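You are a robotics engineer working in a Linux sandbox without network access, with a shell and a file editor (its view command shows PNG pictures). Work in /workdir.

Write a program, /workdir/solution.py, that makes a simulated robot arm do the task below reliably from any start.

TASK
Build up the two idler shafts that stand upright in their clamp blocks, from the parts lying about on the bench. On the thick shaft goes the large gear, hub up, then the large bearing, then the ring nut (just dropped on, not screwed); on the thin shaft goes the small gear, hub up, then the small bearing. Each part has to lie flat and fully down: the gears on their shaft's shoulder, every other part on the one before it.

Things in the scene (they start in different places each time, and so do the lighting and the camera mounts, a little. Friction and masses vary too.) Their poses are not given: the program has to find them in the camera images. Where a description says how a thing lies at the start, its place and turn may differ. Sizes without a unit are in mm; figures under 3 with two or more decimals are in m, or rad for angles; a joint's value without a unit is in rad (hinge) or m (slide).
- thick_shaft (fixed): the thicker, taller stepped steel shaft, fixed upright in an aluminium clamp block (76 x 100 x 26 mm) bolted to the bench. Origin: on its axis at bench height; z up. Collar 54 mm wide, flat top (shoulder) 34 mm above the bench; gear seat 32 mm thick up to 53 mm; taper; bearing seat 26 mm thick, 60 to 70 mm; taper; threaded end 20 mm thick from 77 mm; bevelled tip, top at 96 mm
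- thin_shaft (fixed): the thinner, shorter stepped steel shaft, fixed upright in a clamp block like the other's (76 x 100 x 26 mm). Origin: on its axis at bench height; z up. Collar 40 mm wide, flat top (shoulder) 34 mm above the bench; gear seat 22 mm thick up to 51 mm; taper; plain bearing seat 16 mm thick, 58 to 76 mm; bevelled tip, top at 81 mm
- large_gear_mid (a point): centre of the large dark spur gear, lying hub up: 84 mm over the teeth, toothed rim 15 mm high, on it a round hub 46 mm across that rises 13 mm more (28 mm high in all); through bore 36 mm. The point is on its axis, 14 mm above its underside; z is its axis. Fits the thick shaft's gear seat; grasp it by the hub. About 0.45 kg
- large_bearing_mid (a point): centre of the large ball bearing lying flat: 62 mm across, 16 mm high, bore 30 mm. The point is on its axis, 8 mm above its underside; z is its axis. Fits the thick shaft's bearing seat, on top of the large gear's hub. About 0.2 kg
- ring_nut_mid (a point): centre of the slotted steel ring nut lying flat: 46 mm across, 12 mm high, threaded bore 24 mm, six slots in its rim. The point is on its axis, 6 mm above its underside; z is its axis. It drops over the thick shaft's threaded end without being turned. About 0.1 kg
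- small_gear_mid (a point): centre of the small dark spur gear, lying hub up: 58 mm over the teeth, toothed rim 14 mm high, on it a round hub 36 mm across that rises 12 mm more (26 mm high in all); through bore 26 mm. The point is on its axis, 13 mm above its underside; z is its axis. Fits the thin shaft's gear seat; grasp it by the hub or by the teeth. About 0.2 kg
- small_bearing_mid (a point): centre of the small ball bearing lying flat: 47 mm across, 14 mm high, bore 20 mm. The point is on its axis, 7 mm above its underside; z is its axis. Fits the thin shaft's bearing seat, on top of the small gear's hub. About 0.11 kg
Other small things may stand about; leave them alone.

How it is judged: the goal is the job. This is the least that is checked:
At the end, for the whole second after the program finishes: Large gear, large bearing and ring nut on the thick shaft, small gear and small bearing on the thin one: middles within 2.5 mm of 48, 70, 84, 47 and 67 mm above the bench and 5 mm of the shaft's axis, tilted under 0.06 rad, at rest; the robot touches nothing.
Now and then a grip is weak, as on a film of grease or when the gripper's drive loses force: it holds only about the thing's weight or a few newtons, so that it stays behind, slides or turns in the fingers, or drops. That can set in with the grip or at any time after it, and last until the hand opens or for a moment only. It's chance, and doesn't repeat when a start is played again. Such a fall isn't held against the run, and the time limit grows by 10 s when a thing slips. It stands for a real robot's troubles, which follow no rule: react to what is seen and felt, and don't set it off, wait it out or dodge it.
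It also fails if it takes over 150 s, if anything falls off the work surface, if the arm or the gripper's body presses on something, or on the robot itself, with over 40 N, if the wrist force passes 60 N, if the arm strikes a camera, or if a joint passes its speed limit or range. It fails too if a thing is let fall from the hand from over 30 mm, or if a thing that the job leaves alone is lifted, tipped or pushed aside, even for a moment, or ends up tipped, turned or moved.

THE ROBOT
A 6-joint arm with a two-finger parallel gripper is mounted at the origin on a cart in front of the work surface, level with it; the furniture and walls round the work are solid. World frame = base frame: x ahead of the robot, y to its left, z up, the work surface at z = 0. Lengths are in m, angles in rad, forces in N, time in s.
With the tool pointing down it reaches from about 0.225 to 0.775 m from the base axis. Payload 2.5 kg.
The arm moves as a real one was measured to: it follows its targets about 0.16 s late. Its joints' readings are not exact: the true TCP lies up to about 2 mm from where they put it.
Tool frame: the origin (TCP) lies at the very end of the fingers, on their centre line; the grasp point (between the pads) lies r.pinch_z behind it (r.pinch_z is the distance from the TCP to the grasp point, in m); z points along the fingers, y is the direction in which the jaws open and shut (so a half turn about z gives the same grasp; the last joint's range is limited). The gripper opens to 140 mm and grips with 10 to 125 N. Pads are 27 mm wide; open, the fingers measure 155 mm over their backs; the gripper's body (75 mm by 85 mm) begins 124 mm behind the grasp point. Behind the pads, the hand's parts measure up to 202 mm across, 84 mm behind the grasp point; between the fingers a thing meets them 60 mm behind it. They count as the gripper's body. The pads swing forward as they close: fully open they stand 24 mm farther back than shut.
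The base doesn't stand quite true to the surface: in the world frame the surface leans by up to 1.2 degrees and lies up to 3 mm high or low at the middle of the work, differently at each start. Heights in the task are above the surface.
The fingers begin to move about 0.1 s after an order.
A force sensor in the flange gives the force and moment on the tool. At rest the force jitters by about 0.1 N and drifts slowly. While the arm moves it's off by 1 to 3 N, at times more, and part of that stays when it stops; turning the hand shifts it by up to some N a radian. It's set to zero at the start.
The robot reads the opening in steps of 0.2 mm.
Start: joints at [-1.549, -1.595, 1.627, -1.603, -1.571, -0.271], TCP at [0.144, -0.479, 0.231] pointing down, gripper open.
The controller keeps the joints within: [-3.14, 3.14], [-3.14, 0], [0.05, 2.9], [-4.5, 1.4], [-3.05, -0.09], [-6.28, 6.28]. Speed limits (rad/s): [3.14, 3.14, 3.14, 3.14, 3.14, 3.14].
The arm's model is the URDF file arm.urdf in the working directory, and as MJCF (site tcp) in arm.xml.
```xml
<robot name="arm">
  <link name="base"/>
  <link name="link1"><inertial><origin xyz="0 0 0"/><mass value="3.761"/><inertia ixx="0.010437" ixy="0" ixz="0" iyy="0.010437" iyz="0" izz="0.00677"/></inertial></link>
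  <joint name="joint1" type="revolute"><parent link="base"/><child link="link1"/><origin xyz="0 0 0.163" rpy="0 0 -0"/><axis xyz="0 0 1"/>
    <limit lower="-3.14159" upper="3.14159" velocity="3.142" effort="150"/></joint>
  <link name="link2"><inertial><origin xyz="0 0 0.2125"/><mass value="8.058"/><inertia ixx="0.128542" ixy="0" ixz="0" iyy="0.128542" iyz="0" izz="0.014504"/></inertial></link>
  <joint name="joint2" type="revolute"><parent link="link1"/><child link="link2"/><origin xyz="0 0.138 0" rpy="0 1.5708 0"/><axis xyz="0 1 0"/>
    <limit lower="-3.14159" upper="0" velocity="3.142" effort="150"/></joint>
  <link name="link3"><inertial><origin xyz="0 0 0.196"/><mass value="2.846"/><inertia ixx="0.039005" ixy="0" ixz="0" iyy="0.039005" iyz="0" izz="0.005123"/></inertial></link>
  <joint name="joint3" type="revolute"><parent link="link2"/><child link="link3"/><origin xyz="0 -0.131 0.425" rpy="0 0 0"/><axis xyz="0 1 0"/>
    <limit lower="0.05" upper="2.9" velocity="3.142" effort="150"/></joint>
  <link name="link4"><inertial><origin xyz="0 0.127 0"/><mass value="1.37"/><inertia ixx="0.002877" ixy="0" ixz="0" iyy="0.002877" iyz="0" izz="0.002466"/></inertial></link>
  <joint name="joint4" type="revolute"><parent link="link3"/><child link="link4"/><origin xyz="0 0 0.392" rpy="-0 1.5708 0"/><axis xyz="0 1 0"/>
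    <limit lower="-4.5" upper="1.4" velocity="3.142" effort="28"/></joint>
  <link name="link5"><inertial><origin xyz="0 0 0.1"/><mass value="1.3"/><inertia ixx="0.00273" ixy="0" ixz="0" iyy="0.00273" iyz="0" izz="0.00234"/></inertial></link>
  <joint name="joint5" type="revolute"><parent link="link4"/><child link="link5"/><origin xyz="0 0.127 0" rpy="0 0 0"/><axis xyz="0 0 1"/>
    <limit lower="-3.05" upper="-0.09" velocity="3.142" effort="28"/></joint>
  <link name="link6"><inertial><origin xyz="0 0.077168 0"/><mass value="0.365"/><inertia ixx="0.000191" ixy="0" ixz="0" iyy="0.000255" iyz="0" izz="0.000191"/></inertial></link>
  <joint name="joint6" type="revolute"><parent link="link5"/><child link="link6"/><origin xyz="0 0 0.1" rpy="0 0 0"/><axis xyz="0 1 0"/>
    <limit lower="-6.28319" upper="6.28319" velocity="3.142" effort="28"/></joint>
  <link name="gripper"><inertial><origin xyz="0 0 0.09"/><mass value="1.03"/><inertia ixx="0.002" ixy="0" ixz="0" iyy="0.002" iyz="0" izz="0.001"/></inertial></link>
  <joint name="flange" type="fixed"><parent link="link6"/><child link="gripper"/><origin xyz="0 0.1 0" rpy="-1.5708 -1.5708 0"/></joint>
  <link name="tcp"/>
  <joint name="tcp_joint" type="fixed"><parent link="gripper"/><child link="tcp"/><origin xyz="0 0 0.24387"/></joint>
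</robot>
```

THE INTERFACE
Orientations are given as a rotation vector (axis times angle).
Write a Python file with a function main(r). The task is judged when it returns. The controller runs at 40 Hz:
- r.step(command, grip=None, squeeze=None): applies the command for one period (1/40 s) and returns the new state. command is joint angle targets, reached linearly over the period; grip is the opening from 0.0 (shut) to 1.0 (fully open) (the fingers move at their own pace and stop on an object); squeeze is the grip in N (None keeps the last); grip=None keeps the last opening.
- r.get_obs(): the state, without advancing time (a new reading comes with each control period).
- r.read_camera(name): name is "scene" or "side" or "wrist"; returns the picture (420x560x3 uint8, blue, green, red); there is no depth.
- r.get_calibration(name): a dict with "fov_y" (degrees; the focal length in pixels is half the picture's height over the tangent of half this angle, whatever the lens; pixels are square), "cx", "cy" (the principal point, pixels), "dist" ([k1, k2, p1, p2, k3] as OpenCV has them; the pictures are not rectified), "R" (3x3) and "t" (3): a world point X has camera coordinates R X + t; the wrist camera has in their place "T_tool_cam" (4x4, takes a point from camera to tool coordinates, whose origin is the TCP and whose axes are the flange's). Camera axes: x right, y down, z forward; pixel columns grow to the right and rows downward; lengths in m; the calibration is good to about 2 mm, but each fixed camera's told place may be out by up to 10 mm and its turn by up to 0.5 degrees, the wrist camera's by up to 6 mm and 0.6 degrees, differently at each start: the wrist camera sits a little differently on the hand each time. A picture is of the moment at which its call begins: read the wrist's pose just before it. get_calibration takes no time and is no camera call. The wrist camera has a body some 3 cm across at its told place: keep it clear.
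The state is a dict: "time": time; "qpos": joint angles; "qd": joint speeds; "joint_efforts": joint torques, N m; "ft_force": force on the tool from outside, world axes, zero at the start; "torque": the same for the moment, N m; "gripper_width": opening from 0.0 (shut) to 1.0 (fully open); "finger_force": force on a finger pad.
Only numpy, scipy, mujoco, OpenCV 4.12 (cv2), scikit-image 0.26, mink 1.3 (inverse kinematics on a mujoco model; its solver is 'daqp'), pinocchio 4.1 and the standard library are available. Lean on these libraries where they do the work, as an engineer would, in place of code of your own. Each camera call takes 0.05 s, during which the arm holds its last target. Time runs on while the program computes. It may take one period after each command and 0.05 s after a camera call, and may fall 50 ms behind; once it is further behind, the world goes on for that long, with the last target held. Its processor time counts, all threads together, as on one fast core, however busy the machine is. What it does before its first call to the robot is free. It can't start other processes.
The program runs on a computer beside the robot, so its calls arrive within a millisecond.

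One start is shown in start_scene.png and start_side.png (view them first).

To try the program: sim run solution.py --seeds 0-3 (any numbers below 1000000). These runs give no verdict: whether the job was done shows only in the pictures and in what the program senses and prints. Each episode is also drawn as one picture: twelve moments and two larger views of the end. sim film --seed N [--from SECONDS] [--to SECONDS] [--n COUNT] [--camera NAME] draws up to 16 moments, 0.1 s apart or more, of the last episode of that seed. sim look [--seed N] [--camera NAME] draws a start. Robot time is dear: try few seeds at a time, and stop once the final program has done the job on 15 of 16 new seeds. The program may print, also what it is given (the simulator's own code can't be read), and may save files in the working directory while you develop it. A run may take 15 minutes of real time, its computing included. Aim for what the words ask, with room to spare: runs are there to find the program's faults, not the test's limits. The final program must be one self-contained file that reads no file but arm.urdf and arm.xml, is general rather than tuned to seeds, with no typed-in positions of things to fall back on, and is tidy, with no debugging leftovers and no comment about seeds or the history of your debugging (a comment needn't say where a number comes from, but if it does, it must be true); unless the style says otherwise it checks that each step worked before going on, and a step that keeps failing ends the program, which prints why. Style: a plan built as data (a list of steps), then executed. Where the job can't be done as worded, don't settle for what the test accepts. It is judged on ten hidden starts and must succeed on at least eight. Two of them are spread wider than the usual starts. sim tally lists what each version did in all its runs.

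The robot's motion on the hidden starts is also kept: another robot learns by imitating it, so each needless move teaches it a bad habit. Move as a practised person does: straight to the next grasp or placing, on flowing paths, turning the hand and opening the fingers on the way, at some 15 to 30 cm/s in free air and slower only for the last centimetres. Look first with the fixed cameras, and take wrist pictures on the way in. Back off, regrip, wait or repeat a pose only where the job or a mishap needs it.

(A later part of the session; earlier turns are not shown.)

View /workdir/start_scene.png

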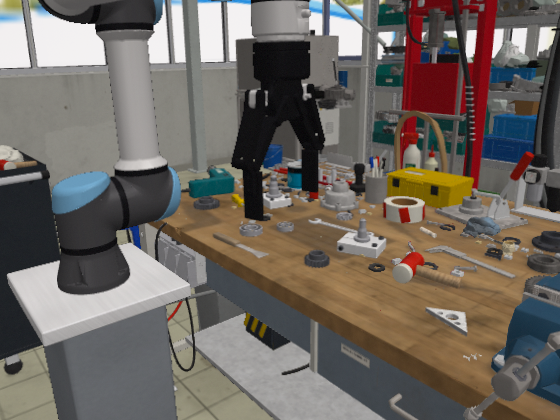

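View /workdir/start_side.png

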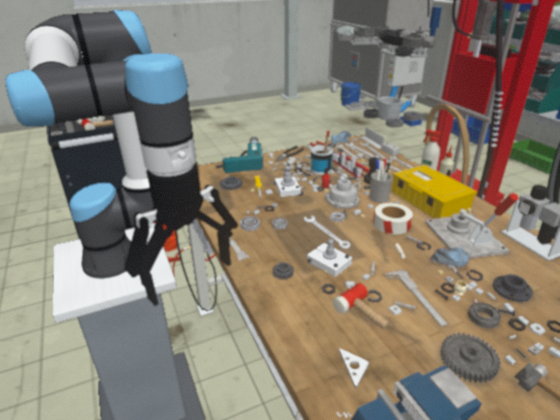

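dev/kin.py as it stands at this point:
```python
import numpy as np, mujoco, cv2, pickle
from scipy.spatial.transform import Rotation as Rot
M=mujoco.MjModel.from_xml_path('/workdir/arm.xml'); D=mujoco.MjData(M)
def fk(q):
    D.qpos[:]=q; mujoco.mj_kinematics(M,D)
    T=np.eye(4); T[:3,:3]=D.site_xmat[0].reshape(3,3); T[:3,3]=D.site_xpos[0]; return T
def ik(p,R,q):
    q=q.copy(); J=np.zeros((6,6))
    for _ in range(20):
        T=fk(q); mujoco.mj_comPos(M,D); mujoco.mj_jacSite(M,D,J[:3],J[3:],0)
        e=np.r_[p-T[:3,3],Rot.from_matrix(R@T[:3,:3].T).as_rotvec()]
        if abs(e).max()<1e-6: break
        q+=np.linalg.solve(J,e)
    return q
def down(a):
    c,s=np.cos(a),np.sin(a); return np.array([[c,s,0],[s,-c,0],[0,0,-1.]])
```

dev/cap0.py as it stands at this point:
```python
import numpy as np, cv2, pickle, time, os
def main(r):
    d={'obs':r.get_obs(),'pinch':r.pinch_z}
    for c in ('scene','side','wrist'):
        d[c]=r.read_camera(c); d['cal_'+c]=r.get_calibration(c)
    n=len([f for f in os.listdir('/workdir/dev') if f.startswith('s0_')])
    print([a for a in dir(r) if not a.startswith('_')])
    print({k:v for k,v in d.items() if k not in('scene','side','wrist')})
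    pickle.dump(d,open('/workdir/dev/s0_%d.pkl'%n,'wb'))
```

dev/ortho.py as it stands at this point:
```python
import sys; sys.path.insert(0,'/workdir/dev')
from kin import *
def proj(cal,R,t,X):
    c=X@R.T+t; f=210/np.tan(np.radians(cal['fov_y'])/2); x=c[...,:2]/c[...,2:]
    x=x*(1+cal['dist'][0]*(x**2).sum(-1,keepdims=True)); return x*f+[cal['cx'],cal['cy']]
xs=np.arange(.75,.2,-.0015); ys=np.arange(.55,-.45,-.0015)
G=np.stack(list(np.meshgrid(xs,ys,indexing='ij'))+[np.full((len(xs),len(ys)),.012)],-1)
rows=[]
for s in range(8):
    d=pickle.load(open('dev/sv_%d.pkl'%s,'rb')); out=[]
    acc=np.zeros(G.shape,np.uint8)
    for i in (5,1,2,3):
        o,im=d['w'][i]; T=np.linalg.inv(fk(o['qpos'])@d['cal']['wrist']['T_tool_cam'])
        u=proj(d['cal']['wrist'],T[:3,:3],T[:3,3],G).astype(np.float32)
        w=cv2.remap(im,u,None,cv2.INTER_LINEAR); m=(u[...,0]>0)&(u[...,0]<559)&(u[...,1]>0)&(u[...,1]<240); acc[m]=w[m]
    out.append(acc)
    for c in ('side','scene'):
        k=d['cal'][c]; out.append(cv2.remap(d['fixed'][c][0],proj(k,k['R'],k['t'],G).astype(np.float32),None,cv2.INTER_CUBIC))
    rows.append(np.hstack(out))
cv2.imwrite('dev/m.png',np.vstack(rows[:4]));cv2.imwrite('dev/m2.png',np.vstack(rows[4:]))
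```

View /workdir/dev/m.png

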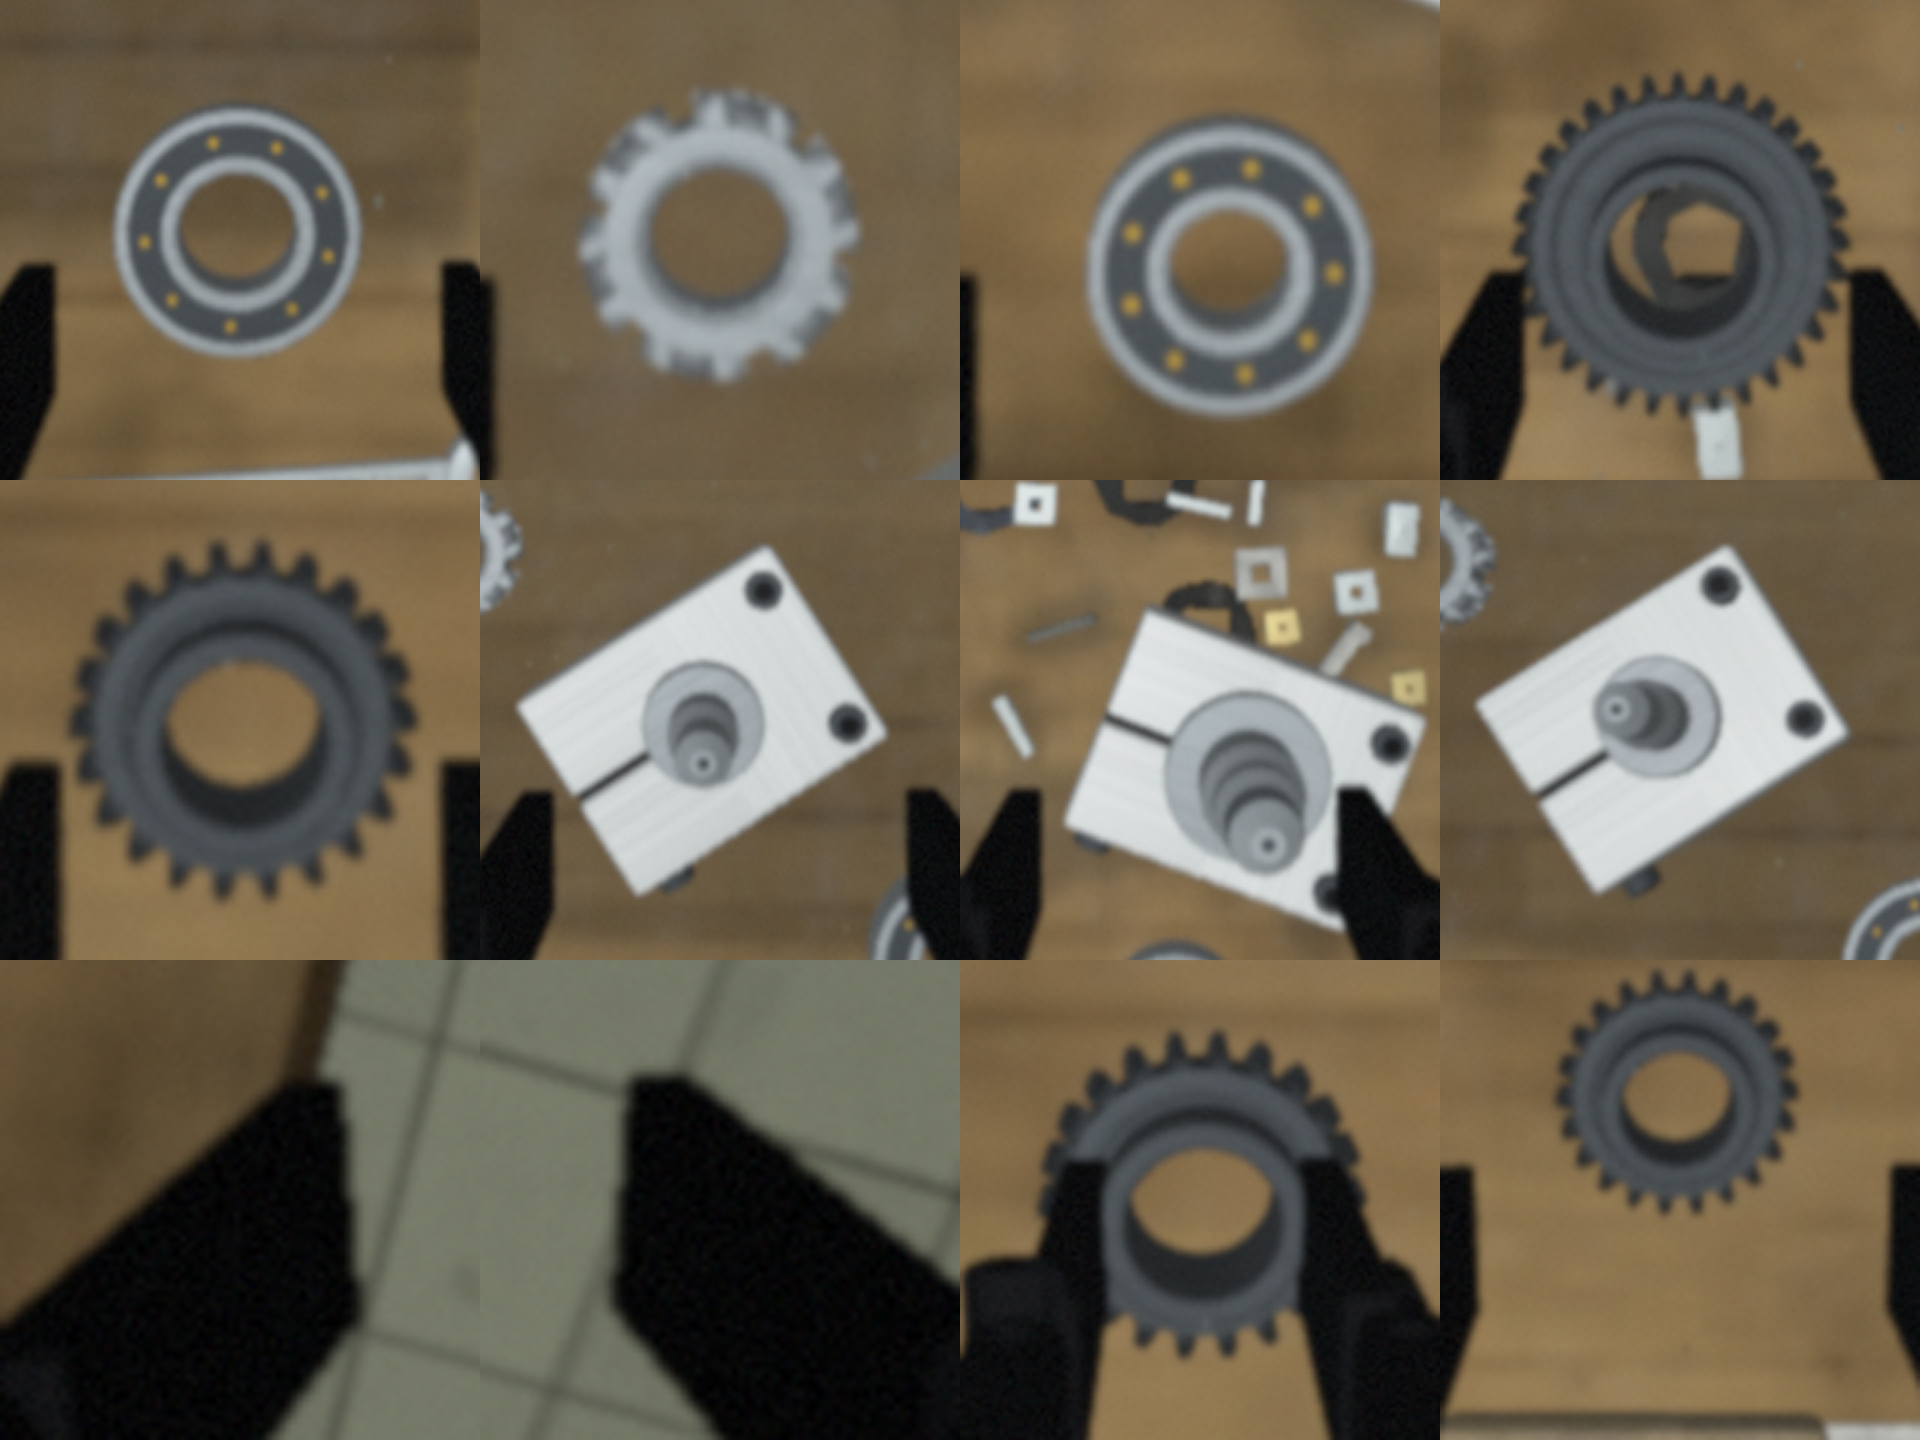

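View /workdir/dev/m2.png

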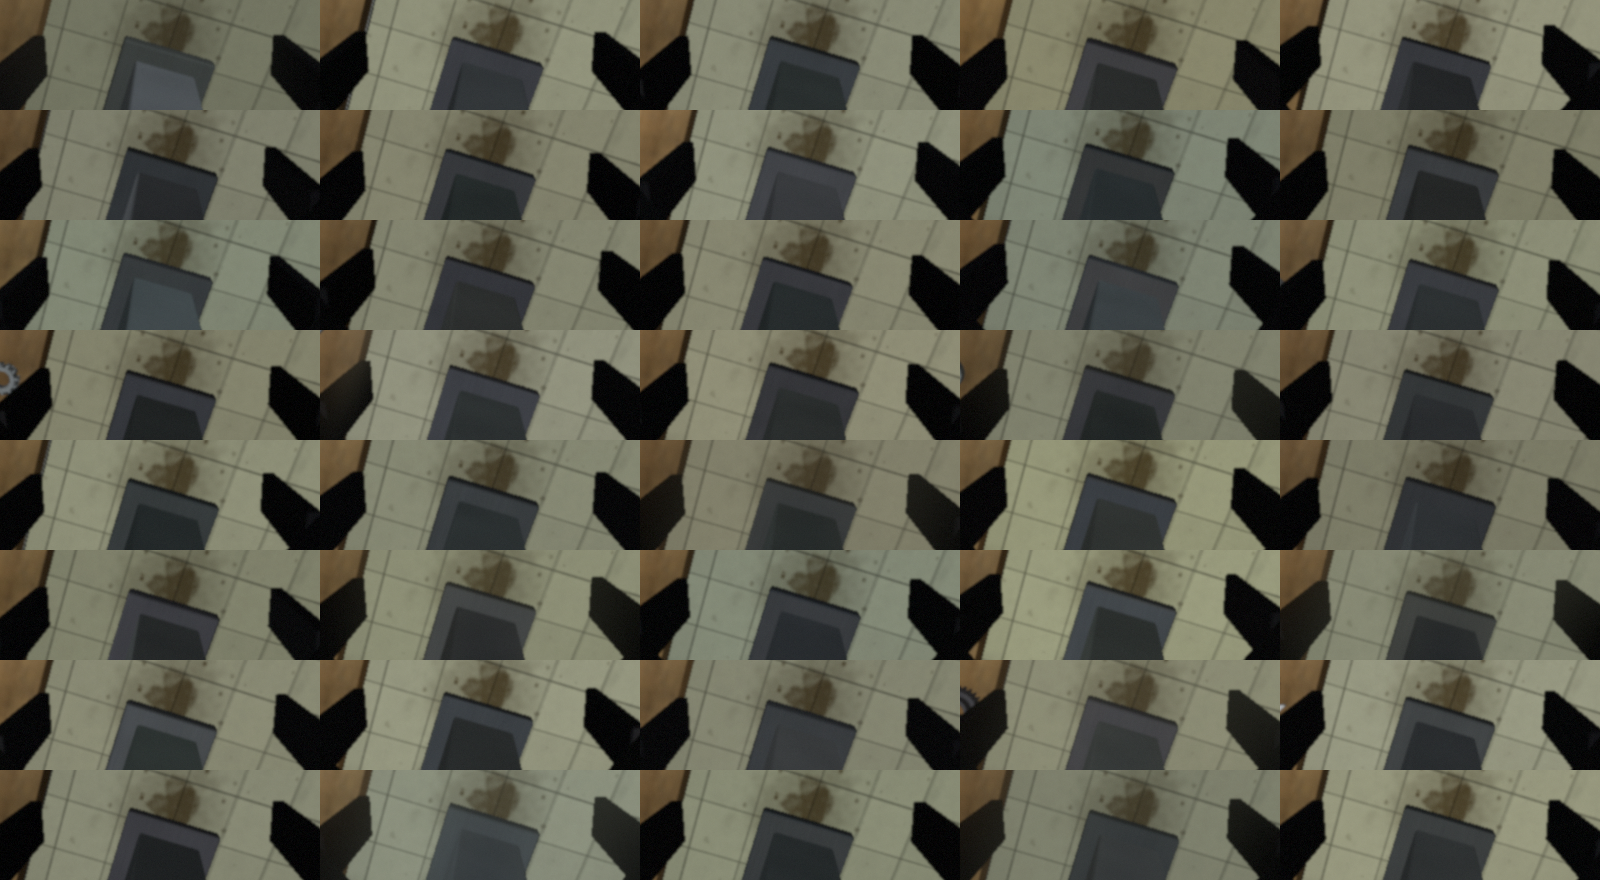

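```bash
cd /workdir; cat > dev/p1_vision.py <<'E'
"""Builds up two idler shafts from the gears, bearings and ring nut lying on the bench.

The fixed cameras give a first guess of where things lie. Wrist pictures, taken on the way,
are matched with drawings of the things and merged by a Kalman filter, which also learns the
bench's lean and the wrist camera's mount. The job is a list of steps; each is checked by
grip, touch or sight, and a part that slips is looked for and fetched again.
"""
import itertools
import os
from collections import deque, namedtuple
from dataclasses import dataclass

import cv2
import mink
import mujoco
import numpy as np
from scipy.spatial.transform import Rotation

cv2.setNumThreads(1)

MM = 1e-3
UP = np.array([0.0, 0.0, 1.0])
ROWS, COLUMNS = 420, 560
REACH = (0.24, 0.80)                        # distance from the base axis at which to look
BENCH_AREA = ((0.27, 0.80), (-0.56, 0.52))  # x and y limits of the search


# ------------------------------------------------------------------ the things

@dataclass(frozen=True)
class Shaft:
    name: str
    top: float
    layers: tuple


@dataclass(frozen=True)
class Part:
    name: str
    shaft: Shaft
    seat: float      # height of its underside when it is in place
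    height: float
    radius: float
    bore: float
    grip: float      # width where it is held
    ledge: float     # height, above its underside, of what lies under the fingertips
    layers: tuple


# A drawing is a tuple of layers, the uppermost first. A layer is a piece of a cone:
# (lower z, upper z, lower radius, upper radius, shade), in mm; the bench's shade is 1.
STEEL, STEEL_SIDE, DARK, DARK_SIDE, BLACK, ALUMINIUM = 1.6, 0.95, 0.78, 0.42, 0.35, 2.05


def face(z, radius, shade):
    return (z, z, radius, radius, shade)


def wall(low, high, radius, shade):
    return (low, high, radius, radius, shade)


def gear_layers(bore, hub, root, tip, rim, height):
    return (face(height, bore, DARK_SIDE), face(height, hub - 0.5, DARK),
            wall(rim, height, hub, DARK_SIDE), face(rim, root, DARK),
            wall(0, rim, (root + tip) / 2, DARK_SIDE), wall(0, rim, tip, None))


def bearing_layers(bore, inner, outer, radius, height):
    return (face(height, bore + 0.6, STEEL_SIDE), face(height, inner, STEEL),
            face(height, outer, DARK), face(height, radius - 0.6, STEEL),
            wall(0, height, radius, STEEL_SIDE))


THICK = Shaft("thick shaft", 96 * MM, (
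    face(96, 2, 0.9), face(96, 4.5, STEEL), (90, 96, 10, 4.5, 1.25), wall(77, 90, 10, 0.8),
    (70, 77, 13, 10, 1.1), wall(60, 70, 13, STEEL_SIDE), (53, 60, 16, 13, 1.1),
    wall(34, 53, 16, STEEL_SIDE), face(34, 26.5, STEEL), wall(26, 34, 27, STEEL_SIDE)))
THIN = Shaft("thin shaft", 81 * MM, (
    face(81, 1.6, 0.9), face(81, 3.5, STEEL), (76, 81, 8, 3.5, 1.25), wall(58, 76, 8, STEEL_SIDE),
    (51, 58, 11, 8, 1.1), wall(34, 51, 11, STEEL_SIDE), face(34, 19.5, STEEL),
    wall(26, 34, 20, STEEL_SIDE)))
BLOCK = (50, 38, 26)          # half length, half width and height of a clamp block, mm
BOLT = (40, 26, 6.2)          # place and radius of its two bolts, mm

LARGE_GEAR = Part("large gear", THICK, 34 * MM, 28 * MM, 42 * MM, 18 * MM, 46 * MM, 15 * MM,
                  gear_layers(18, 23, 36.8, 42, 15, 28))
LARGE_BEARING = Part("large bearing", THICK, 62 * MM, 16 * MM, 31 * MM, 15 * MM, 62 * MM, 0.0,
                     bearing_layers(15, 19.2, 26.8, 31, 16))
RING_NUT = Part("ring nut", THICK, 78 * MM, 12 * MM, 23 * MM, 12 * MM, 46 * MM, 0.0,
                (face(12, 12, STEEL_SIDE), face(12, 13.3, 1.2), face(12, 19.3, STEEL),
                 face(12, 22.5, 1.2), wall(0, 12, 22.5, 1.1)))
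SMALL_GEAR = Part("small gear", THIN, 34 * MM, 26 * MM, 29 * MM, 13 * MM, 36 * MM, 14 * MM,
                  gear_layers(13, 18, 23.8, 29, 14, 26))
SMALL_BEARING = Part("small bearing", THIN, 60 * MM, 14 * MM, 23.5 * MM, 10 * MM, 47 * MM, 0.0,
                     bearing_layers(10, 13.6, 19.8, 23.5, 14))
STACKS = {THICK: (LARGE_GEAR, LARGE_BEARING, RING_NUT), THIN: (SMALL_GEAR, SMALL_BEARING)}
PARTS = STACKS[THICK] + STACKS[THIN]
THINGS = (THICK, THIN) + PARTS


class Failure(Exception):
    """The job can't go on; the message says why."""


# ------------------------------------------------------------------ geometry

def pose(position, rotation=np.eye(3)):
    T = np.eye(4)
    T[:3, :3], T[:3, 3] = rotation, position
    return T


def turn(vector):
    return cv2.Rodrigues(np.asarray(vector, float))[0]


def apply(T, points):
    return np.asarray(points) @ T[:3, :3].T + T[:3, 3]


def upright(axis, yaw=0.0):
    """The rotation that turns by yaw about z and then leans z onto axis."""
    side = np.array([-axis[1], axis[0], 0.0])
    sine = np.linalg.norm(side)
    return turn(side * np.arctan2(sine, axis[2]) / max(sine, 1e-9)) @ turn(UP * yaw)


def angle_between(a, b):
    return np.arccos(np.clip(a @ b, -1, 1))


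JAW_SPAN = 140 * MM
PAD_HALF_WIDTH = 13.5 * MM
PAD_THICKNESS = 7.5 * MM


def pad_retreat(opening):
    """How far behind the TCP the fingertips stand: they swing on links about 100 mm long."""
    return np.sqrt(0.1 ** 2 - 0.005 ** 2) - np.sqrt(0.1 ** 2 - (opening / 2 - 0.005) ** 2)


# ------------------------------------------------------------------ pictures

class Lens:
    def __init__(self, calibration, blur):
        self.focal = ROWS / 2 / np.tan(np.radians(calibration["fov_y"]) / 2)
        self.centre = np.array([calibration["cx"], calibration["cy"]])
        self.k1 = calibration["dist"][0]
        self.blur = blur
        matrix = np.array([[self.focal, 0, self.centre[0]], [0, self.focal, self.centre[1]], [0, 0, 1]])
        pixels = np.indices((COLUMNS, ROWS), np.float32).T.reshape(-1, 1, 2)
        flat = cv2.undistortPoints(pixels, matrix, np.asarray(calibration["dist"], float))
        self.rays = np.dstack([flat.reshape(ROWS, COLUMNS, 2), np.ones((ROWS, COLUMNS), np.float32)])

    def project(self, points):
        flat = points[..., :2] / np.maximum(points[..., 2:], 1e-3)
        square = np.minimum(flat[..., :1] ** 2 + flat[..., 1:] ** 2, 4)
        return flat * (1 + self.k1 * square) * self.focal + self.centre


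WOOD = np.array([1.0, 0.62], np.float32)    # the bench's brightness and redness, as scaled here


class Picture:
    """A picture, kept as brightness and redness, both relative to the bench's wood."""

    def __init__(self, image, lens, camera):
        self.image, self.lens, self.camera = image, lens, camera
        self.usable = np.ones((ROWS, COLUMNS), np.uint8)
        blue, green, red = image[::5, ::5].reshape(-1, 3).T.astype(float)
        wood = (red > 1.08 * green) & (green > 1.12 * blue) & (red < 1.6 * green) & (green < 2.2 * blue)
        bright = (blue + green + red) / 3
        level = np.percentile(bright[wood], 65) if wood.sum() > 200 else 110.0
        mix = np.array([[1 / 3, 1 / 3, 1 / 3], [-1, 0, 1]]) / level
        self.values = cv2.transform(image.astype(np.float32), mix)

    def pixels(self, points):
        return self.lens.project((np.asarray(points) - self.camera[:3, 3]) @ self.camera[:3, :3])

    def hide(self, points):
        """Leaves out whatever lies behind the convex hull of some points."""
        hull = cv2.convexHull(np.clip(self.pixels(points), -5000, 5000).astype(np.int32))
        cv2.fillConvexPoly(self.usable, hull, 0)

    def hide_cylinder(self, T, radius, height):
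        rim = [(radius * np.cos(a), radius * np.sin(a), z) for a in np.arange(16) * np.pi / 8 for z in (0, height)]
        self.hide(apply(T, rim))

    def hide_hand(self, tool, opening):
        tip, inner = -pad_retreat(opening), opening / 2
        pad = [(x, inner + y, tip + z) for x in (-0.015, 0.015)
               for y, z in ((-0.001, 0.001), (0.009, 0.001), (-0.001, -0.07), (0.019, -0.07))]
        links = [(x, inner + y, tip + z) for x in (-0.1, 0.021)
                 for y, z in ((-0.004, -0.06), (0.04, -0.06), (-0.004, -0.12), (0.075, -0.12))]
        for side, solid in itertools.product((1, -1), (pad, links)):
            self.hide(apply(tool, np.array(solid) * (1, side, 1)))
        self.usable[360:] = 0

    def top_view(self, points):
        """The values at a grid of world points, and which of them are in sight."""
        where = self.pixels(points).astype(np.float32)
        seen = cv2.remap(self.usable, where, None, cv2.INTER_NEAREST)
        return cv2.remap(self.values, where, None, cv2.INTER_LINEAR), seen > 0


# ------------------------------------------------------------------ matching drawings to pictures

Match = namedtuple("Match", "pose score")


def box_distance(x, y, half_x, half_y):
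    return np.maximum(np.abs(x) - half_x, np.abs(y) - half_y)


def outline_distances(thing, T, camera, rays):
    """For each layer and ray, how far (mm) the ray passes outside that layer and those above."""
    eye = ((camera[:3, 3] - T[:3, 3]) @ T[:3, :3] / MM).astype(np.float32)
    d = (T[:3, :3].T @ camera[:3, :3]).astype(np.float32) @ rays
    sx, sy = d[:2] / np.minimum(d[2], -0.05)
    x, y = eye[0] - eye[2] * sx, eye[1] - eye[2] * sy
    rows = [layer[:4] for layer in thing.layers]
    if isinstance(thing, Part):
        rows.insert(0, (0, 0, thing.bore / MM, thing.bore / MM))
    low, high, r_low, r_high = np.array(rows, np.float32).T[..., None]
    taper = (r_high - r_low) / np.maximum(high - low, 1e-3)
    slope2 = sx * sx + sy * sy + 1e-9
    miss = np.abs(x * sy - y * sx) / slope2
    z = -(x * sx + y * sy) / slope2 + taper * miss / np.sqrt(np.maximum(slope2 - taper ** 2, 1e-8))
    z = np.minimum(np.maximum(z, low), high)
    px, py = x + z * sx, y + z * sy
    square = px * px + py * py + 1e-6
    foreshortening = np.sqrt(1 + (px * sx + py * sy) ** 2 / square)
    out = (np.sqrt(square) - r_low - taper * (z - low)) / foreshortening
    if isinstance(thing, Part):
        out[0] = np.maximum(out[0], out[1])      # where the ray goes right through the bore
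    else:
        half_x, half_y, top = BLOCK
        px, py = x + top * sx, y + top * sy
        bolts = np.hypot(px - BOLT[0], np.abs(py) - BOLT[1]) - BOLT[2]
        slit = box_distance(px + half_x / 2, py, half_x / 2, 1.3)
        levels = np.linspace(0, top, 8, dtype=np.float32)[:, None]
        slices = np.maximum((np.abs(x + levels * sx) - half_x) / np.sqrt(1 + sx * sx),
                            (np.abs(y + levels * sy) - half_y) / np.sqrt(1 + sy * sy))
        out = np.vstack([out, np.minimum(bolts, slit), slices[-1], slices.min(0)])
    return np.minimum.accumulate(out)


def colours_of(thing):
    """Brightness and redness of each layer; a shade of None lets the bench show between teeth."""
    colours = [(0.75, 0.38) if shade is None else (shade, -0.06) for *_, shade in thing.layers]
    if isinstance(thing, Part):
        return np.array([WOOD] + colours, np.float32)
    return np.array(colours + [(BLACK, -0.03), (ALUMINIUM, -0.03), (1.1, -0.03)], np.float32)


def centre_of(thing):
    """The point of a thing that a match fixes best, in its own frame."""
    return UP * (0.8 * thing.height if isinstance(thing, Part) else 0.032)


class Patch:
    """The pixels on and around a thing's expected place."""

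    SECTORS = 10

    def __init__(self, picture, thing, T, count, smoothing=0.0):
        self.thing, self.camera = thing, picture.camera
        lens = picture.lens
        centre = apply(T, centre_of(thing))
        self.pixel_size = np.linalg.norm(centre - self.camera[:3, 3]) / lens.focal / MM
        self.softness = 1.2 * np.hypot(lens.blur, smoothing) * self.pixel_size
        margin = 4.5 + 1.5 * smoothing
        radius, height = (thing.radius, thing.height) if isinstance(thing, Part) else (0.05, thing.top)
        corners = picture.pixels(apply(T, list(itertools.product((-radius, radius), (-radius, radius), (0, height)))))
        (u0, v0), (u1, v1) = np.clip([corners.min(0) - margin, corners.max(0) + margin], 0, (COLUMNS, ROWS)).astype(int)
        self.share = 0.0
        if min(u1 - u0, v1 - v0) < 6:
            return
        stride = max(1, round(np.sqrt(0.6 * (u1 - u0) * (v1 - v0) / count)))
        values = picture.values[v0:v1, u0:u1]
        if smoothing:
            values = cv2.GaussianBlur(values, (0, 0), smoothing)
        window = np.s_[v0:v1:stride, u0:u1:stride]
        rays = np.ascontiguousarray(lens.rays[window].reshape(-1, 3).T)
        near = outline_distances(thing, T, self.camera, rays)[-1] < margin * self.pixel_size
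        keep = near & (picture.usable[window].ravel() > 0)
        if keep.sum() < 40:
            return
        in_frame = (u1 - u0) * (v1 - v0) / np.prod(np.ptp(corners, axis=0) + 2 * margin)
        self.share = in_frame * keep.sum() / near.sum()
        self.rays, self.values = rays[:, keep], values[::stride, ::stride].reshape(-1, 2)[keep]
        middle = (centre - self.camera[:3, 3]) @ self.camera[:3, :3]
        bearing = np.arctan2(self.rays[1] - middle[1] / middle[2], self.rays[0] - middle[0] / middle[2])
        apart = (bearing * self.SECTORS / (2 * np.pi) - np.arange(self.SECTORS)[:, None]) % self.SECTORS
        self.sectors = np.maximum(1 - np.minimum(apart, self.SECTORS - apart), 0).astype(np.float32)
        self.usual = np.vstack([colours_of(thing), np.tile(WOOD, (self.SECTORS, 1))])

    def draw(self, T):
        """The share that each layer, and each sector of the background, has in each pixel."""
        covered = 0.5 - 0.5 * np.tanh(outline_distances(self.thing, T, self.camera, self.rays) / np.float32(self.softness))
        return np.vstack([covered[:1], covered[1:] - covered[:-1], (1 - covered[-1]) * self.sectors])

    def paint(self, shares):
        """Fits the layers' colours; returns them, what stays unexplained and robust weights."""
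        weights = np.ones(len(self.values), np.float32)
        for _ in range(2):
            weighted = shares * weights
            normal = weighted @ shares.T + 0.5 * np.eye(len(shares))
            colours = np.linalg.solve(normal, weighted @ self.values + 0.5 * self.usual).astype(np.float32)
            error = self.values - shares.T @ colours
            weights = 1 / (1 + (error ** 2).sum(1) / np.float32(0.2 ** 2))
        return colours, error, weights, normal

    def improve(self, T, freedoms):
        """One Gauss-Newton step on the pose; freedoms are rows (shift, turn) in the thing's frame."""
        shares = self.draw(T)
        colours, error, weights, normal = self.paint(shares)
        centre = pose(centre_of(self.thing))

        def moved(change):
            return T @ centre @ pose(change[:3], turn(change[3:])) @ np.linalg.inv(centre)

        nudges = freedoms * np.repeat([1, 1 / 0.03], 3) * 0.2 * self.softness * MM
        slopes = np.array([(self.draw(moved(nudge)) - shares).T @ colours for nudge in nudges])
        slopes -= shares.T @ (np.linalg.inv(normal).astype(np.float32) @ ((shares * weights) @ slopes))
        J, W = slopes.reshape(len(nudges), -1), np.repeat(weights, 2)
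        H = (J * W) @ J.T
        step = np.linalg.solve(H + 1e-4 * np.eye(len(H)), (J * W) @ error.ravel())
        step *= min(1.15, 40 / max(np.abs(step).max(), 1e-9))
        return moved(step @ nudges)

    def likeness(self, T):
        """How well the drawing, in its usual colours, explains the pixels: 1 at best."""
        shares = self.draw(T)
        drawn = shares.T @ self.usual
        solid = slice(isinstance(self.thing, Part), -self.SECTORS)
        weights = 0.35 + 0.65 * shares[solid].sum(0)
        drawn, seen = (a - weights @ a / weights.sum() for a in (drawn, self.values))
        power = weights @ (drawn ** 2).sum(1)
        agreement = weights @ (drawn * seen).sum(1) / np.sqrt(power * (weights @ (seen ** 2).sum(1)) + 1e-9)
        inside = shares[solid].sum(0)
        tone = inside @ (self.values - shares.T @ self.usual) / inside.sum()
        level = inside @ (shares.T @ self.usual)[:, 0] / inside.sum()
        return agreement - 0.5 * max(abs(tone[0]) / level - 0.2, 0) - max(abs(tone[1]) - 0.15, 0)


SLIDE, RISE, TILT, SPIN = np.eye(6)[:2], np.eye(6)[2:3], np.eye(6)[3:5], np.eye(6)[5:]


def match(picture, thing, T, freedoms=(SLIDE, RISE), rough=False, least_share=0.5):
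    """Moves a thing's drawing from the pose T until it fits the picture."""
    spin = [SPIN] if isinstance(thing, Shaft) else []
    stages = [(1.5, 400, [SLIDE], 2)] if rough else []
    for smoothing, count, free, steps in stages + [(0.0, 1500, freedoms, 3)]:
        patch = Patch(picture, thing, T, count, smoothing)
        if patch.share < least_share:
            return Match(T, -1.0)
        for _ in range(steps):
            T = patch.improve(T, np.vstack([*free, *spin]))
    return Match(T, patch.likeness(T))


def best_yaw(picture, shaft, T):
    """Turns a shaft's block, in coarse steps, to where it fits the picture best."""
    turns = [T @ pose(np.zeros(3), turn(UP * yaw)) for yaw in np.arange(12) * np.pi / 6]
    patch = Patch(picture, shaft, T, 500, 1.0)
    return max(turns, key=patch.likeness) if patch.share else T


class Finder:
    """Proposes places for things by running ring-shaped filters over a top view of the bench."""

    CELL = 2.5 * MM

    def __init__(self, picture, bench, lift=0.0):
        self.picture, self.bench, self.lift = picture, bench, lift
        x, y = (np.arange(*limits, self.CELL) for limits in BENCH_AREA)
        self.grid = np.stack(np.meshgrid(x, y, indexing="ij"), -1)
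        distance = np.linalg.norm(self.grid, axis=-1)
        self.reachable = (distance > REACH[0]) & (distance < REACH[1])
        self.views = {}

    def view(self, height):
        if height not in self.views:
            points = np.dstack([self.grid, self.bench.height(self.grid) + height + self.lift])
            values, seen = self.picture.top_view(points.astype(np.float32))
            values[~seen] = WOOD
            self.views[height] = values, seen
        return self.views[height]

    def propose(self, thing, count):
        is_part = isinstance(thing, Part)
        values, seen = self.view(0.014 if is_part else 0.026)
        radius = thing.radius + 0.007 if is_part else 0.066
        n = int(radius / self.CELL)
        r = np.hypot(*np.ogrid[-n:n + 1, -n:n + 1]) * self.CELL / MM
        drawn = np.tile(WOOD, (*r.shape, 1))
        if is_part:
            for (low, high, outer, _, _), colour in zip(thing.layers[:0:-1], colours_of(thing)[:1:-1]):
                if low == high or low == 0:
                    drawn[r < outer] = colour
            drawn[r < thing.bore / MM] = (WOOD + colours_of(thing)[1]) / 2
        else:
            drawn[r < 56], drawn[r < 44], drawn[r < 20] = (1.4, 0.35), (ALUMINIUM, 0), (1.3, 0)
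        drawn = cv2.GaussianBlur(drawn, (0, 0), 0.7)
        padded = cv2.copyMakeBorder(values, n, n, n, n, cv2.BORDER_CONSTANT, value=WOOD.tolist())
        misfit = cv2.matchTemplate(padded, drawn, cv2.TM_SQDIFF) / ((drawn - WOOD) ** 2).sum()
        misfit[~(seen & self.reachable)] = 9
        places = []
        while len(places) < count and misfit.min() < 0.85:
            cell = np.unravel_index(misfit.argmin(), misfit.shape)
            places.append(self.bench.pose(self.grid[cell], self.lift))
            cv2.circle(misfit, cell[::-1], n, 9, -1)
        return places
E
cat > dev/t1.py <<'E'
import sys,time; sys.path.insert(0,'/workdir/dev')
from kin import fk,pickle
exec(open('/workdir/dev/p1_vision.py').read())
class B:
    def height(s,xy): return 0*xy[...,0]
    def pose(s,xy,lift=0): return pose([*xy,lift])
tiles=[]
for s in range(8):
    d=pickle.load(open('dev/sv_%d.pkl'%s,'rb')); cal=d['cal']['wrist']; L=Lens(cal,1.0); res={t:[] for t in THINGS}
    for o,im in d['w']:
        t0=time.time(); tool=fk(o['qpos']); P=Picture(im,L,tool@cal['T_tool_cam']); P.hide_hand(tool,o['gripper_width']*.14); F=Finder(P,B()); t1=time.time()
        for th in THINGS:
            t2=time.time(); c=F.propose(th,3); t3=time.time()
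            for k,T in enumerate(c):
                t4=time.time()
                if isinstance(th,Shaft): T=best_yaw(P,th,T)
                m=match(P,th,T,rough=True); res[th].append((m.score,k,m.pose[:3,3]*1e3)); t5=time.time()
            if s==0 and c: print('  ms %.1f %.1f %.1f'%((t1-t0)*1e3,(t3-t2)*1e3,(t5-t4)*1e3),end='')
    print('\nseed',s)
    for th in THINGS:
        print('%-14s'%th.name,' | '.join('%.2f#%d %4.0f %4.0f %3.0f'%(a,k,*p) for a,k,p in sorted(res[th],key=lambda x:-x[0])[:8]))
E
OMP_NUM_THREADS=1 python3 dev/t1.py
```

```text
  ms 5.0 19.6 13.6  ms 5.0 8.7 12.3  ms 5.0 14.4 5.9  ms 5.0 7.3 4.6  ms 5.0 7.3 7.2  ms 5.0 7.5 7.8  ms 5.0 6.9 5.5  ms 3.4 14.7 11.1  ms 3.4 9.1 10.5  ms 3.4 14.5 4.8  ms 3.4 7.2 6.2  ms 3.4 7.1 4.9  ms 3.4 7.0 7.2  ms 3.4 6.7 6.1  ms 3.2 13.5 10.0  ms 3.2 8.5 11.7  ms 3.2 12.8 4.8  ms 3.2 6.8 7.1  ms 3.2 6.6 5.7  ms 3.2 6.7 6.7  ms 3.2 6.6 5.8  ms 3.3 13.5 13.2  ms 3.3 8.6 12.1  ms 3.3 13.5 10.1  ms 3.3 7.5 7.8  ms 3.3 7.2 4.8  ms 3.3 7.3 7.7  ms 3.3 7.0 5.1  ms 3.4 14.2 13.8  ms 3.4 8.4 12.4  ms 3.4 14.0 9.5  ms 3.4 7.6 8.0  ms 3.4 7.1 5.1  ms 3.4 7.3 8.0  ms 3.4 7.1 4.7  ms 3.2 13.3 4.1  ms 3.2 8.3 3.9  ms 3.2 12.7 4.8  ms 3.2 7.6 7.0  ms 3.2 7.4 5.0  ms 3.2 7.6 7.3  ms 3.2 7.5 5.1
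seed 0
thick shaft    0.86#0  563 -136  -4 | 0.86#0  563 -133  -2 | 0.85#0  564 -132  -0 | 0.84#0  562 -137  -5 | 0.08#1  360 -146 -28 | -0.09#1  380 -141   8 | -0.09#1  367 -132 -18 | -0.10#1  365 -131 -30
thin shaft     0.96#0  564 -132  -0 | 0.95#0  563 -136  -3 | 0.95#0  564 -133  -1 | 0.95#0  562 -136  -3 | -0.07#1  378 -143   2 | -0.09#1  369 -135  -9 | -0.12#1  369 -133 -14 | -0.13#1  366 -131 -25
large gear     0.86#0  524   71  -4 | 0.85#0  525   73  11 | 0.84#0  524   73  11 | 0.76#0  524   75   6 | 0.76#0  524   74  12 | 0.24#0  496 -206 -34 | 0.17#2  526  -28  -9 | 0.15#2  396  259 -45
large bearing  0.90#0  476 -225  -1 | 0.89#0  476 -226  -3 | 0.88#0  477 -223   2 | 0.88#0  478 -223   5 | 0.88#0  477 -223   4 | 0.42#1  636  -26 -46 | 0.37#1  634  -33 -46 | 0.36#1  571  310 -31
ring nut       0.92#0  615  -47   5 | 0.92#0  618  -51  -6 | 0.92#0  616  -48   9 | 0.91#0  615  -47   7 | 0.91#0  616  -47   8 | 0.36#1  562  289  19 | 0.30#0  566 -387 -18 | 0.22#2  324 -119 -36
small gear     0.95#0  423   -6   4 | 0.94#0  426   -9  15 | 0.93#0  426   -9  16 | 0.92#0  425   -5  10 | 0.90#0  425   -6   8 | 0.26#1  516  -11 -14 | 0.24#1  510   -9  15 | 0.24#2  537 -243  15
small bearing  0.87#0  563  289  11 | 0.87#0  565  289  10 | 0.87#0  564  289  11 | 0.51#1  617  -51  -7 | 0.46#2  271 -526  19 | 0.45#0  625  -38 -15 | 0.43#2  276 -521  40 | 0.41#1  620  -50 -13

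seed 1
thick shaft    0.01#0  257  334 -26 | -0.00#2  260 -311 -13 | -0.01#1  260 -403  -4 | -0.02#1  257 -508  -6 | -0.03#0  259 -422  -7 | -0.03#2  260 -354 -15 | -0.11#0  307   16 -12 | -0.15#2  434 -187  -3
thin shaft     0.08#2  259 -313 -10 | 0.08#0  257  332 -22 | 0.06#1  261 -405  -6 | 0.05#2  259 -354 -16 | 0.05#1  260 -509 -11 | 0.03#0  259 -423  -9 | -0.10#1  262  415 -33 | -0.15#1  289  177  -9
large gear     0.94#0  371 -398   1 | 0.92#0  377 -396   5 | 0.92#0  374 -394   5 | 0.90#0  375 -393   9 | 0.27#2  542  115 -42 | 0.05#2  528  -31  -4 | 0.04#1  523  -24   6 | 0.02#2  528  -29  -6
large bearing  0.92#0  537  125   0 | 0.92#0  538  125   0 | 0.89#0  536  125   2 | 0.88#0  540  127  -1 | 0.83#2  542  127  -1 | 0.46#2  344  331 -33 | 0.44#1  575 -172 -43 | 0.42#0  611   27 -36
ring nut       0.93#0  545 -193  -1 | 0.93#0  543 -195  -3 | 0.93#0  546 -194  -0 | 0.92#0  543 -196  -3 | 0.54#2  600   12   4 | 0.52#0  594   17   8 | 0.50#1  598   11   7 | 0.48#1  594   15  13
small gear     0.96#0  352  327   3 | 0.95#0  354  323  10 | 0.91#0  354  324  19 | 0.47#0  607   22 -20 | 0.46#0  604   19 -17 | 0.40#1  599   13  -7 | 0.40#1  598   13  -6 | 0.35#1  595   14  -1
small bearing  0.91#0  598   13   0 | 0.91#0  597   13   1 | 0.90#0  601   15  -3 | 0.89#0  603   16  -6 | 0.88#0  597   12  -3 | 0.50#0  551 -193  -7 | 0.43#1  544 -198 -10 | 0.40#1  545 -199 -14

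seed 2
thick shaft    0.84#0  546 -322  -9 | 0.84#0  547 -321 -10 | 0.82#0  545 -327 -10 | 0.80#0  550 -319 -10 | 0.04#2  262  409 -29 | 0.02#1  271  181   5 | -0.03#1  301  -37 -25 | -0.14#1  303    3 -21
thin shaft     0.94#0  546 -321  -6 | 0.94#0  546 -322  -7 | 0.94#0  544 -326  -7 | 0.75#0  552 -318 -14 | 0.12#1  271  181   5 | 0.10#2  262  409 -24 | -0.02#1  308  -47  -7 | -0.19#1  307    1 -18
large gear     0.94#0  562  -88  -3 | 0.93#0  562  -82   3 | 0.92#0  563  -83   0 | 0.92#0  562  -84   1 | 0.92#0  563  -85   2 | 0.38#1  510  318 -45 | 0.38#1  510  315 -46 | 0.36#1  510  297 -42
large bearing  0.91#0  505  293   5 | 0.89#0  506  294   3 | 0.86#0  507  292   3 | 0.44#0  477  103 -26 | 0.42#2  320 -295 -38 | 0.40#0  542 -181 -46 | 0.35#0  475  104 -27 | 0.27#1  527 -199 -44
ring nut       0.90#0  518 -202  -1 | 0.89#0  520 -201  -2 | 0.89#0  522 -201  -4 | 0.89#0  520 -202  -5 | 0.89#0  519 -204  -4 | 0.43#1  270  369  -4 | 0.40#2  274  446   9 | 0.36#1  450 -281 -45
small gear     0.96#0  326 -289   2 | 0.95#0  325 -291   1 | 0.92#0  327 -292  -1 | 0.92#0  328 -289   7 | 0.92#0  327 -292   3 | 0.24#1  415  279   0 | 0.21#1  414  282  -1 | 0.19#1  639  -25  12
small bearing  0.86#0  472   93   2 | 0.82#0  473   91   6 | 0.79#0  471   92   3 | 0.74#0  474   94  -1 | 0.70#0  475   96  -5 | 0.45#0  531 -192 -23 | 0.40#1  519 -205  -9 | 0.35#2  520 -208 -16

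seed 3
thick shaft    0.96#0  625 -162  -3 | 0.95#0  623 -164  -4 | 0.95#0  622 -164  -4 | 0.04#2  266  408 -26 | -0.17#0  275 -458 -26 | -0.20#1  285  189 -31 | -0.22#1  288 -447  -9 | -0.23#1  297  267  -6
thin shaft     0.87#0  624 -162  -1 | 0.87#0  623 -164  -5 | 0.81#0  622 -164  -5 | 0.12#2  264  408 -24 | -0.11#1  283  188 -25 | -0.15#0  274 -457 -30 | -0.20#2  289  122  -8 | -0.23#1  295  267 -16
large gear     0.92#0  488  290   1 | 0.92#0  487  289   3 | 0.88#0  486  290   2 | 0.31#0  573  101 -33 | 0.26#1  476  -42 -37 | 0.20#1  476  -46 -33 | 0.16#2  468  -45  -1 | 0.12#2  477  -56 -31
large bearing  0.87#0  561   81   2 | 0.86#0  562   80   4 | 0.86#0  562   81   3 | 0.86#0  563   79   4 | 0.85#0  564   79   4 | 0.42#2  569  207 -45 | 0.38#1  462 -289 -31 | 0.30#2  565  191 -45
ring nut       0.84#0  559  176   2 | 0.82#0  557  175   4 | 0.79#0  557  177  -0 | 0.76#0  556  176   2 | 0.47#2  277 -524  24 | 0.42#1  275  369   8 | 0.41#1  276 -527  29 | 0.41#2  282 -139  21
small gear     0.92#0  465  -51   1 | 0.92#0  468  -54   2 | 0.91#0  467  -54   5 | 0.91#0  466  -51   5 | 0.90#0  466  -53  -1 | 0.40#1  461 -275  -6 | 0.39#1  461 -271  -1 | 0.30#0  459 -282   7
small bearing  0.90#0  462 -276  -1 | 0.90#0  463 -276   0 | 0.89#0  461 -277  -5 | 0.88#0  464 -278  -1 | 0.88#0  460 -279  -7 | 0.58#1  565  194 -24 | 0.41#1  561  182 -17 | 0.39#2  277  204  16

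seed 4
thick shaft    0.94#0  605  117  -6 | 0.92#1  604  118  -4 | 0.86#0  543 -184  -5 | 0.82#0  544 -185  -7 | 0.82#0  544 -185  -5 | 0.82#1  606  118  -7 | 0.72#1  606  118  -8 | 0.59#0  544 -183 -10
thin shaft     0.95#0  544 -184  -5 | 0.94#0  544 -186  -6 | 0.94#0  544 -185  -4 | 0.85#1  604  117  -2 | 0.83#1  603  117  -3 | 0.82#0  604  117  -6 | 0.73#0  547 -182 -14 | 0.63#1  606  118  -8
large gear     0.92#0  558  279  -8 | 0.91#0  558  278  -7 | 0.91#0  557  277  -4 | 0.33#2  423  224 -45 | 0.32#1  424  227 -29 | 0.31#2  423  218 -43 | 0.26#1  577  -25 -36 | 0.23#0  561  -33   9
large bearing  0.91#0  428  207   1 | 0.90#0  427  208   0 | 0.90#0  428  207   1 | 0.86#0  428  208  -1 | 0.46#0  678  -51 -49 | 0.43#2  677  -57 -48 | 0.34#1  656  -61  -1 | 0.25#0  419 -189 -29
ring nut       0.90#0  660  -66  -5 | 0.90#0  659  -66  -4 | 0.90#0  660  -67  -7 | 0.46#0  413 -193  17 | 0.44#0  409 -206  10 | 0.41#0  413 -195  18 | 0.34#1  275 -152   5 | 0.28#1  412 -203  17
small gear     0.93#0  566  -16   1 | 0.93#0  566  -17   3 | 0.92#0  567  -20  -1 | 0.92#0  566  -18   3 | 0.92#0  566  -20   2 | 0.43#0  412 -201  -4 | 0.40#1  412 -199   1 | 0.39#2  412 -200   0
small bearing  0.92#0  412 -199   6 | 0.92#0  412 -202   2 | 0.91#0  411 -201   1 | 0.91#0  412 -200   2 | 0.90#0  413 -199  -4 | 0.52#1  668  -59 -25 | 0.52#0  660  -67  -9 | 0.44#1  665  -63 -19

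seed 5
thick shaft    0.26#2  265  403 -26 | -0.03#2  289  -14  -3 | -0.06#0  288  181 -16 | -0.14#2  295  122  -7 | -0.20#1  290  335 -28 | -0.22#2  292 -292  -4 | -0.24#1  293 -449 -15 | -0.25#0  292 -444 -21
thin shaft     0.38#2  266  401 -14 | 0.04#2  289  -14   0 | 0.01#0  287  180 -15 | -0.08#2  293  122  -7 | -0.13#1  295  331  -8 | -0.16#2  289 -292  -9 | -0.22#0  293 -442 -16 | -0.22#1  293 -451 -19
large gear     0.32#1  413 -209 -41 | 0.14#0  529  -28   7 | 0.13#0  533  -44  -5 | 0.11#2  583  -31   7 | 0.09#0  533  -40  -8 | 0.09#1  404  261 -24 | 0.09#2  401  266 -39 | 0.06#0  533  -33  -2
large bearing  0.93#0  404 -219  -6 | 0.93#0  405 -220  -6 | 0.91#0  404 -223  -6 | 0.91#0  404 -216  -3 | 0.90#0  403 -217  -5 | 0.42#1  538 -167 -45 | 0.33#1  527 -179 -44 | 0.31#1  524 -182 -33
ring nut       0.90#0  520 -184  -5 | 0.90#0  520 -183  -6 | 0.89#1  519 -181  -6 | 0.89#0  519 -181  -8 | 0.88#0  519 -186  -7 | 0.36#0  281 -142  11 | 0.33#1  279  -96   6 | 0.21#1  376    0 -41
small gear     0.93#0  498  204  11 | 0.91#0  498  212   7 | 0.90#0  497  214   5 | 0.88#0  496  216  -0 | 0.25#1  522  -23 -15 | 0.23#2  583  -28 -13 | 0.20#1  519  -18   2 | 0.19#0  657  -39  -8
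small bearing  0.86#0  394  257   8 | 0.85#0  396  254   7 | 0.84#0  396  252   7 | 0.46#0  525 -181 -19 | 0.34#1  521 -183 -16 | 0.32#2  521 -183 -16 | 0.22#1  286 -140  17 | 0.19#1  285  -89  15

seed 6
thick shaft    0.85#0  596 -195  -1 | 0.82#0  596 -198  -2 | 0.81#0  596 -196  -3 | 0.81#0  596 -199  -2 | 0.04#1  270  181   6 | 0.00#1  310    7  -8 | -0.06#2  266  416 -32 | -0.06#1  301  -11 -15
thin shaft     0.97#0  597 -195  -1 | 0.96#0  595 -196   3 | 0.95#0  595 -198  -0 | 0.95#0  595 -199  -1 | 0.16#1  269  182   5 | 0.03#2  263  417 -31 | -0.03#1  311    7  -9 | -0.11#1  301  -16 -11
large gear     0.94#0  438    0   7 | 0.94#0  437   -0   8 | 0.93#0  438   -0   8 | 0.90#0  438   -0  10 | 0.88#0  438   -1   5 | 0.33#1  643    9 -45 | 0.32#2  641    2 -45 | 0.30#1  452  254 -35
large bearing  0.89#0  624  -13   6 | 0.89#0  624  -13   6 | 0.88#0  624  -13   6 | 0.87#0  625  -13   5 | 0.85#0  625  -14   2 | 0.47#0  428 -147 -48 | 0.31#1  411 -176   8 | 0.28#1  410 -171 -43
ring nut       0.95#0  411 -178   9 | 0.95#0  410 -180   4 | 0.94#0  411 -178   7 | 0.94#0  413 -176   4 | 0.93#0  411 -178  10 | 0.93#0  410 -170  16 | 0.31#2  341  -14   8 | 0.28#1  520  121  23
small gear     0.91#0  457  235   7 | 0.91#0  457  235   7 | 0.90#0  456  234  -6 | 0.25#1  413  306 -23 | 0.22#1  414  316 -24 | 0.21#1  413  294 -14 | 0.20#2  514  -11  18 | 0.20#0  518  -14 -11
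small bearing  0.91#0  523  117  10 | 0.91#0  523  117  10 | 0.90#0  522  118  10 | 0.87#0  524  118   6 | 0.85#0  525  121   3 | 0.55#1  410 -170  12 | 0.53#0  420 -162 -21 | 0.53#1  409 -183  -5

seed 7
thick shaft    0.96#0  529  -81  -2 | 0.96#0  529  -79  -1 | 0.96#0  529  -81  -1 | 0.95#0  528  -81   1 | 0.69#0  529  -79  -1 | 0.01#2  269  180   4 | -0.06#1  304  -36  -5 | -0.14#1  304   15 -16
thin shaft     0.92#0  529  -80  -0 | 0.91#0  529  -79  -0 | 0.90#0  528  -80   1 | 0.89#0  529  -79   0 | 0.85#0  528  -80   1 | 0.14#2  270  180   9 | 0.01#1  303  -33  -7 | -0.14#1  305   13 -12
large gear     0.90#0  539 -259  -6 | 0.89#0  538 -257  -3 | 0.89#0  538 -255  -1 | 0.89#0  537 -256   1 | 0.89#0  539 -255  -5 | 0.32#2  434 -144 -26 | 0.12#2  403  275 -43 | 0.10#1  405  274 -29
large bearing  0.94#0  428 -159   1 | 0.94#0  428 -159   2 | 0.94#0  428 -158   2 | 0.93#0  427 -159   1 | 0.90#0  429 -157  -2 | 0.40#1  451   48 -49 | 0.36#1  449   41 -46 | 0.22#2  480  228 -11
ring nut       0.93#0  448   21   2 | 0.93#0  448   22   3 | 0.93#0  449   22   2 | 0.92#0  448   22   3 | 0.92#0  448   22   5 | 0.53#1  478  214  17 | 0.38#2  479  216  21 | 0.32#1  478  218  21
small gear     0.94#1  586   56   5 | 0.94#1  584   55   8 | 0.93#0  584   59  10 | 0.92#0  584   56  10 | 0.91#0  584   57   9 | 0.42#0  480  235 -14 | 0.35#1  422 -171   9 | 0.32#1  479  219   9
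small bearing  0.91#0  479  221   9 | 0.90#0  478  222   7 | 0.89#0  479  221   7 | 0.54#0  450   33 -20 | 0.50#0  449   28 -14 | 0.50#1  448   18  -7 | 0.42#1  448   21  -8 | 0.41#1  448   22 -11
```

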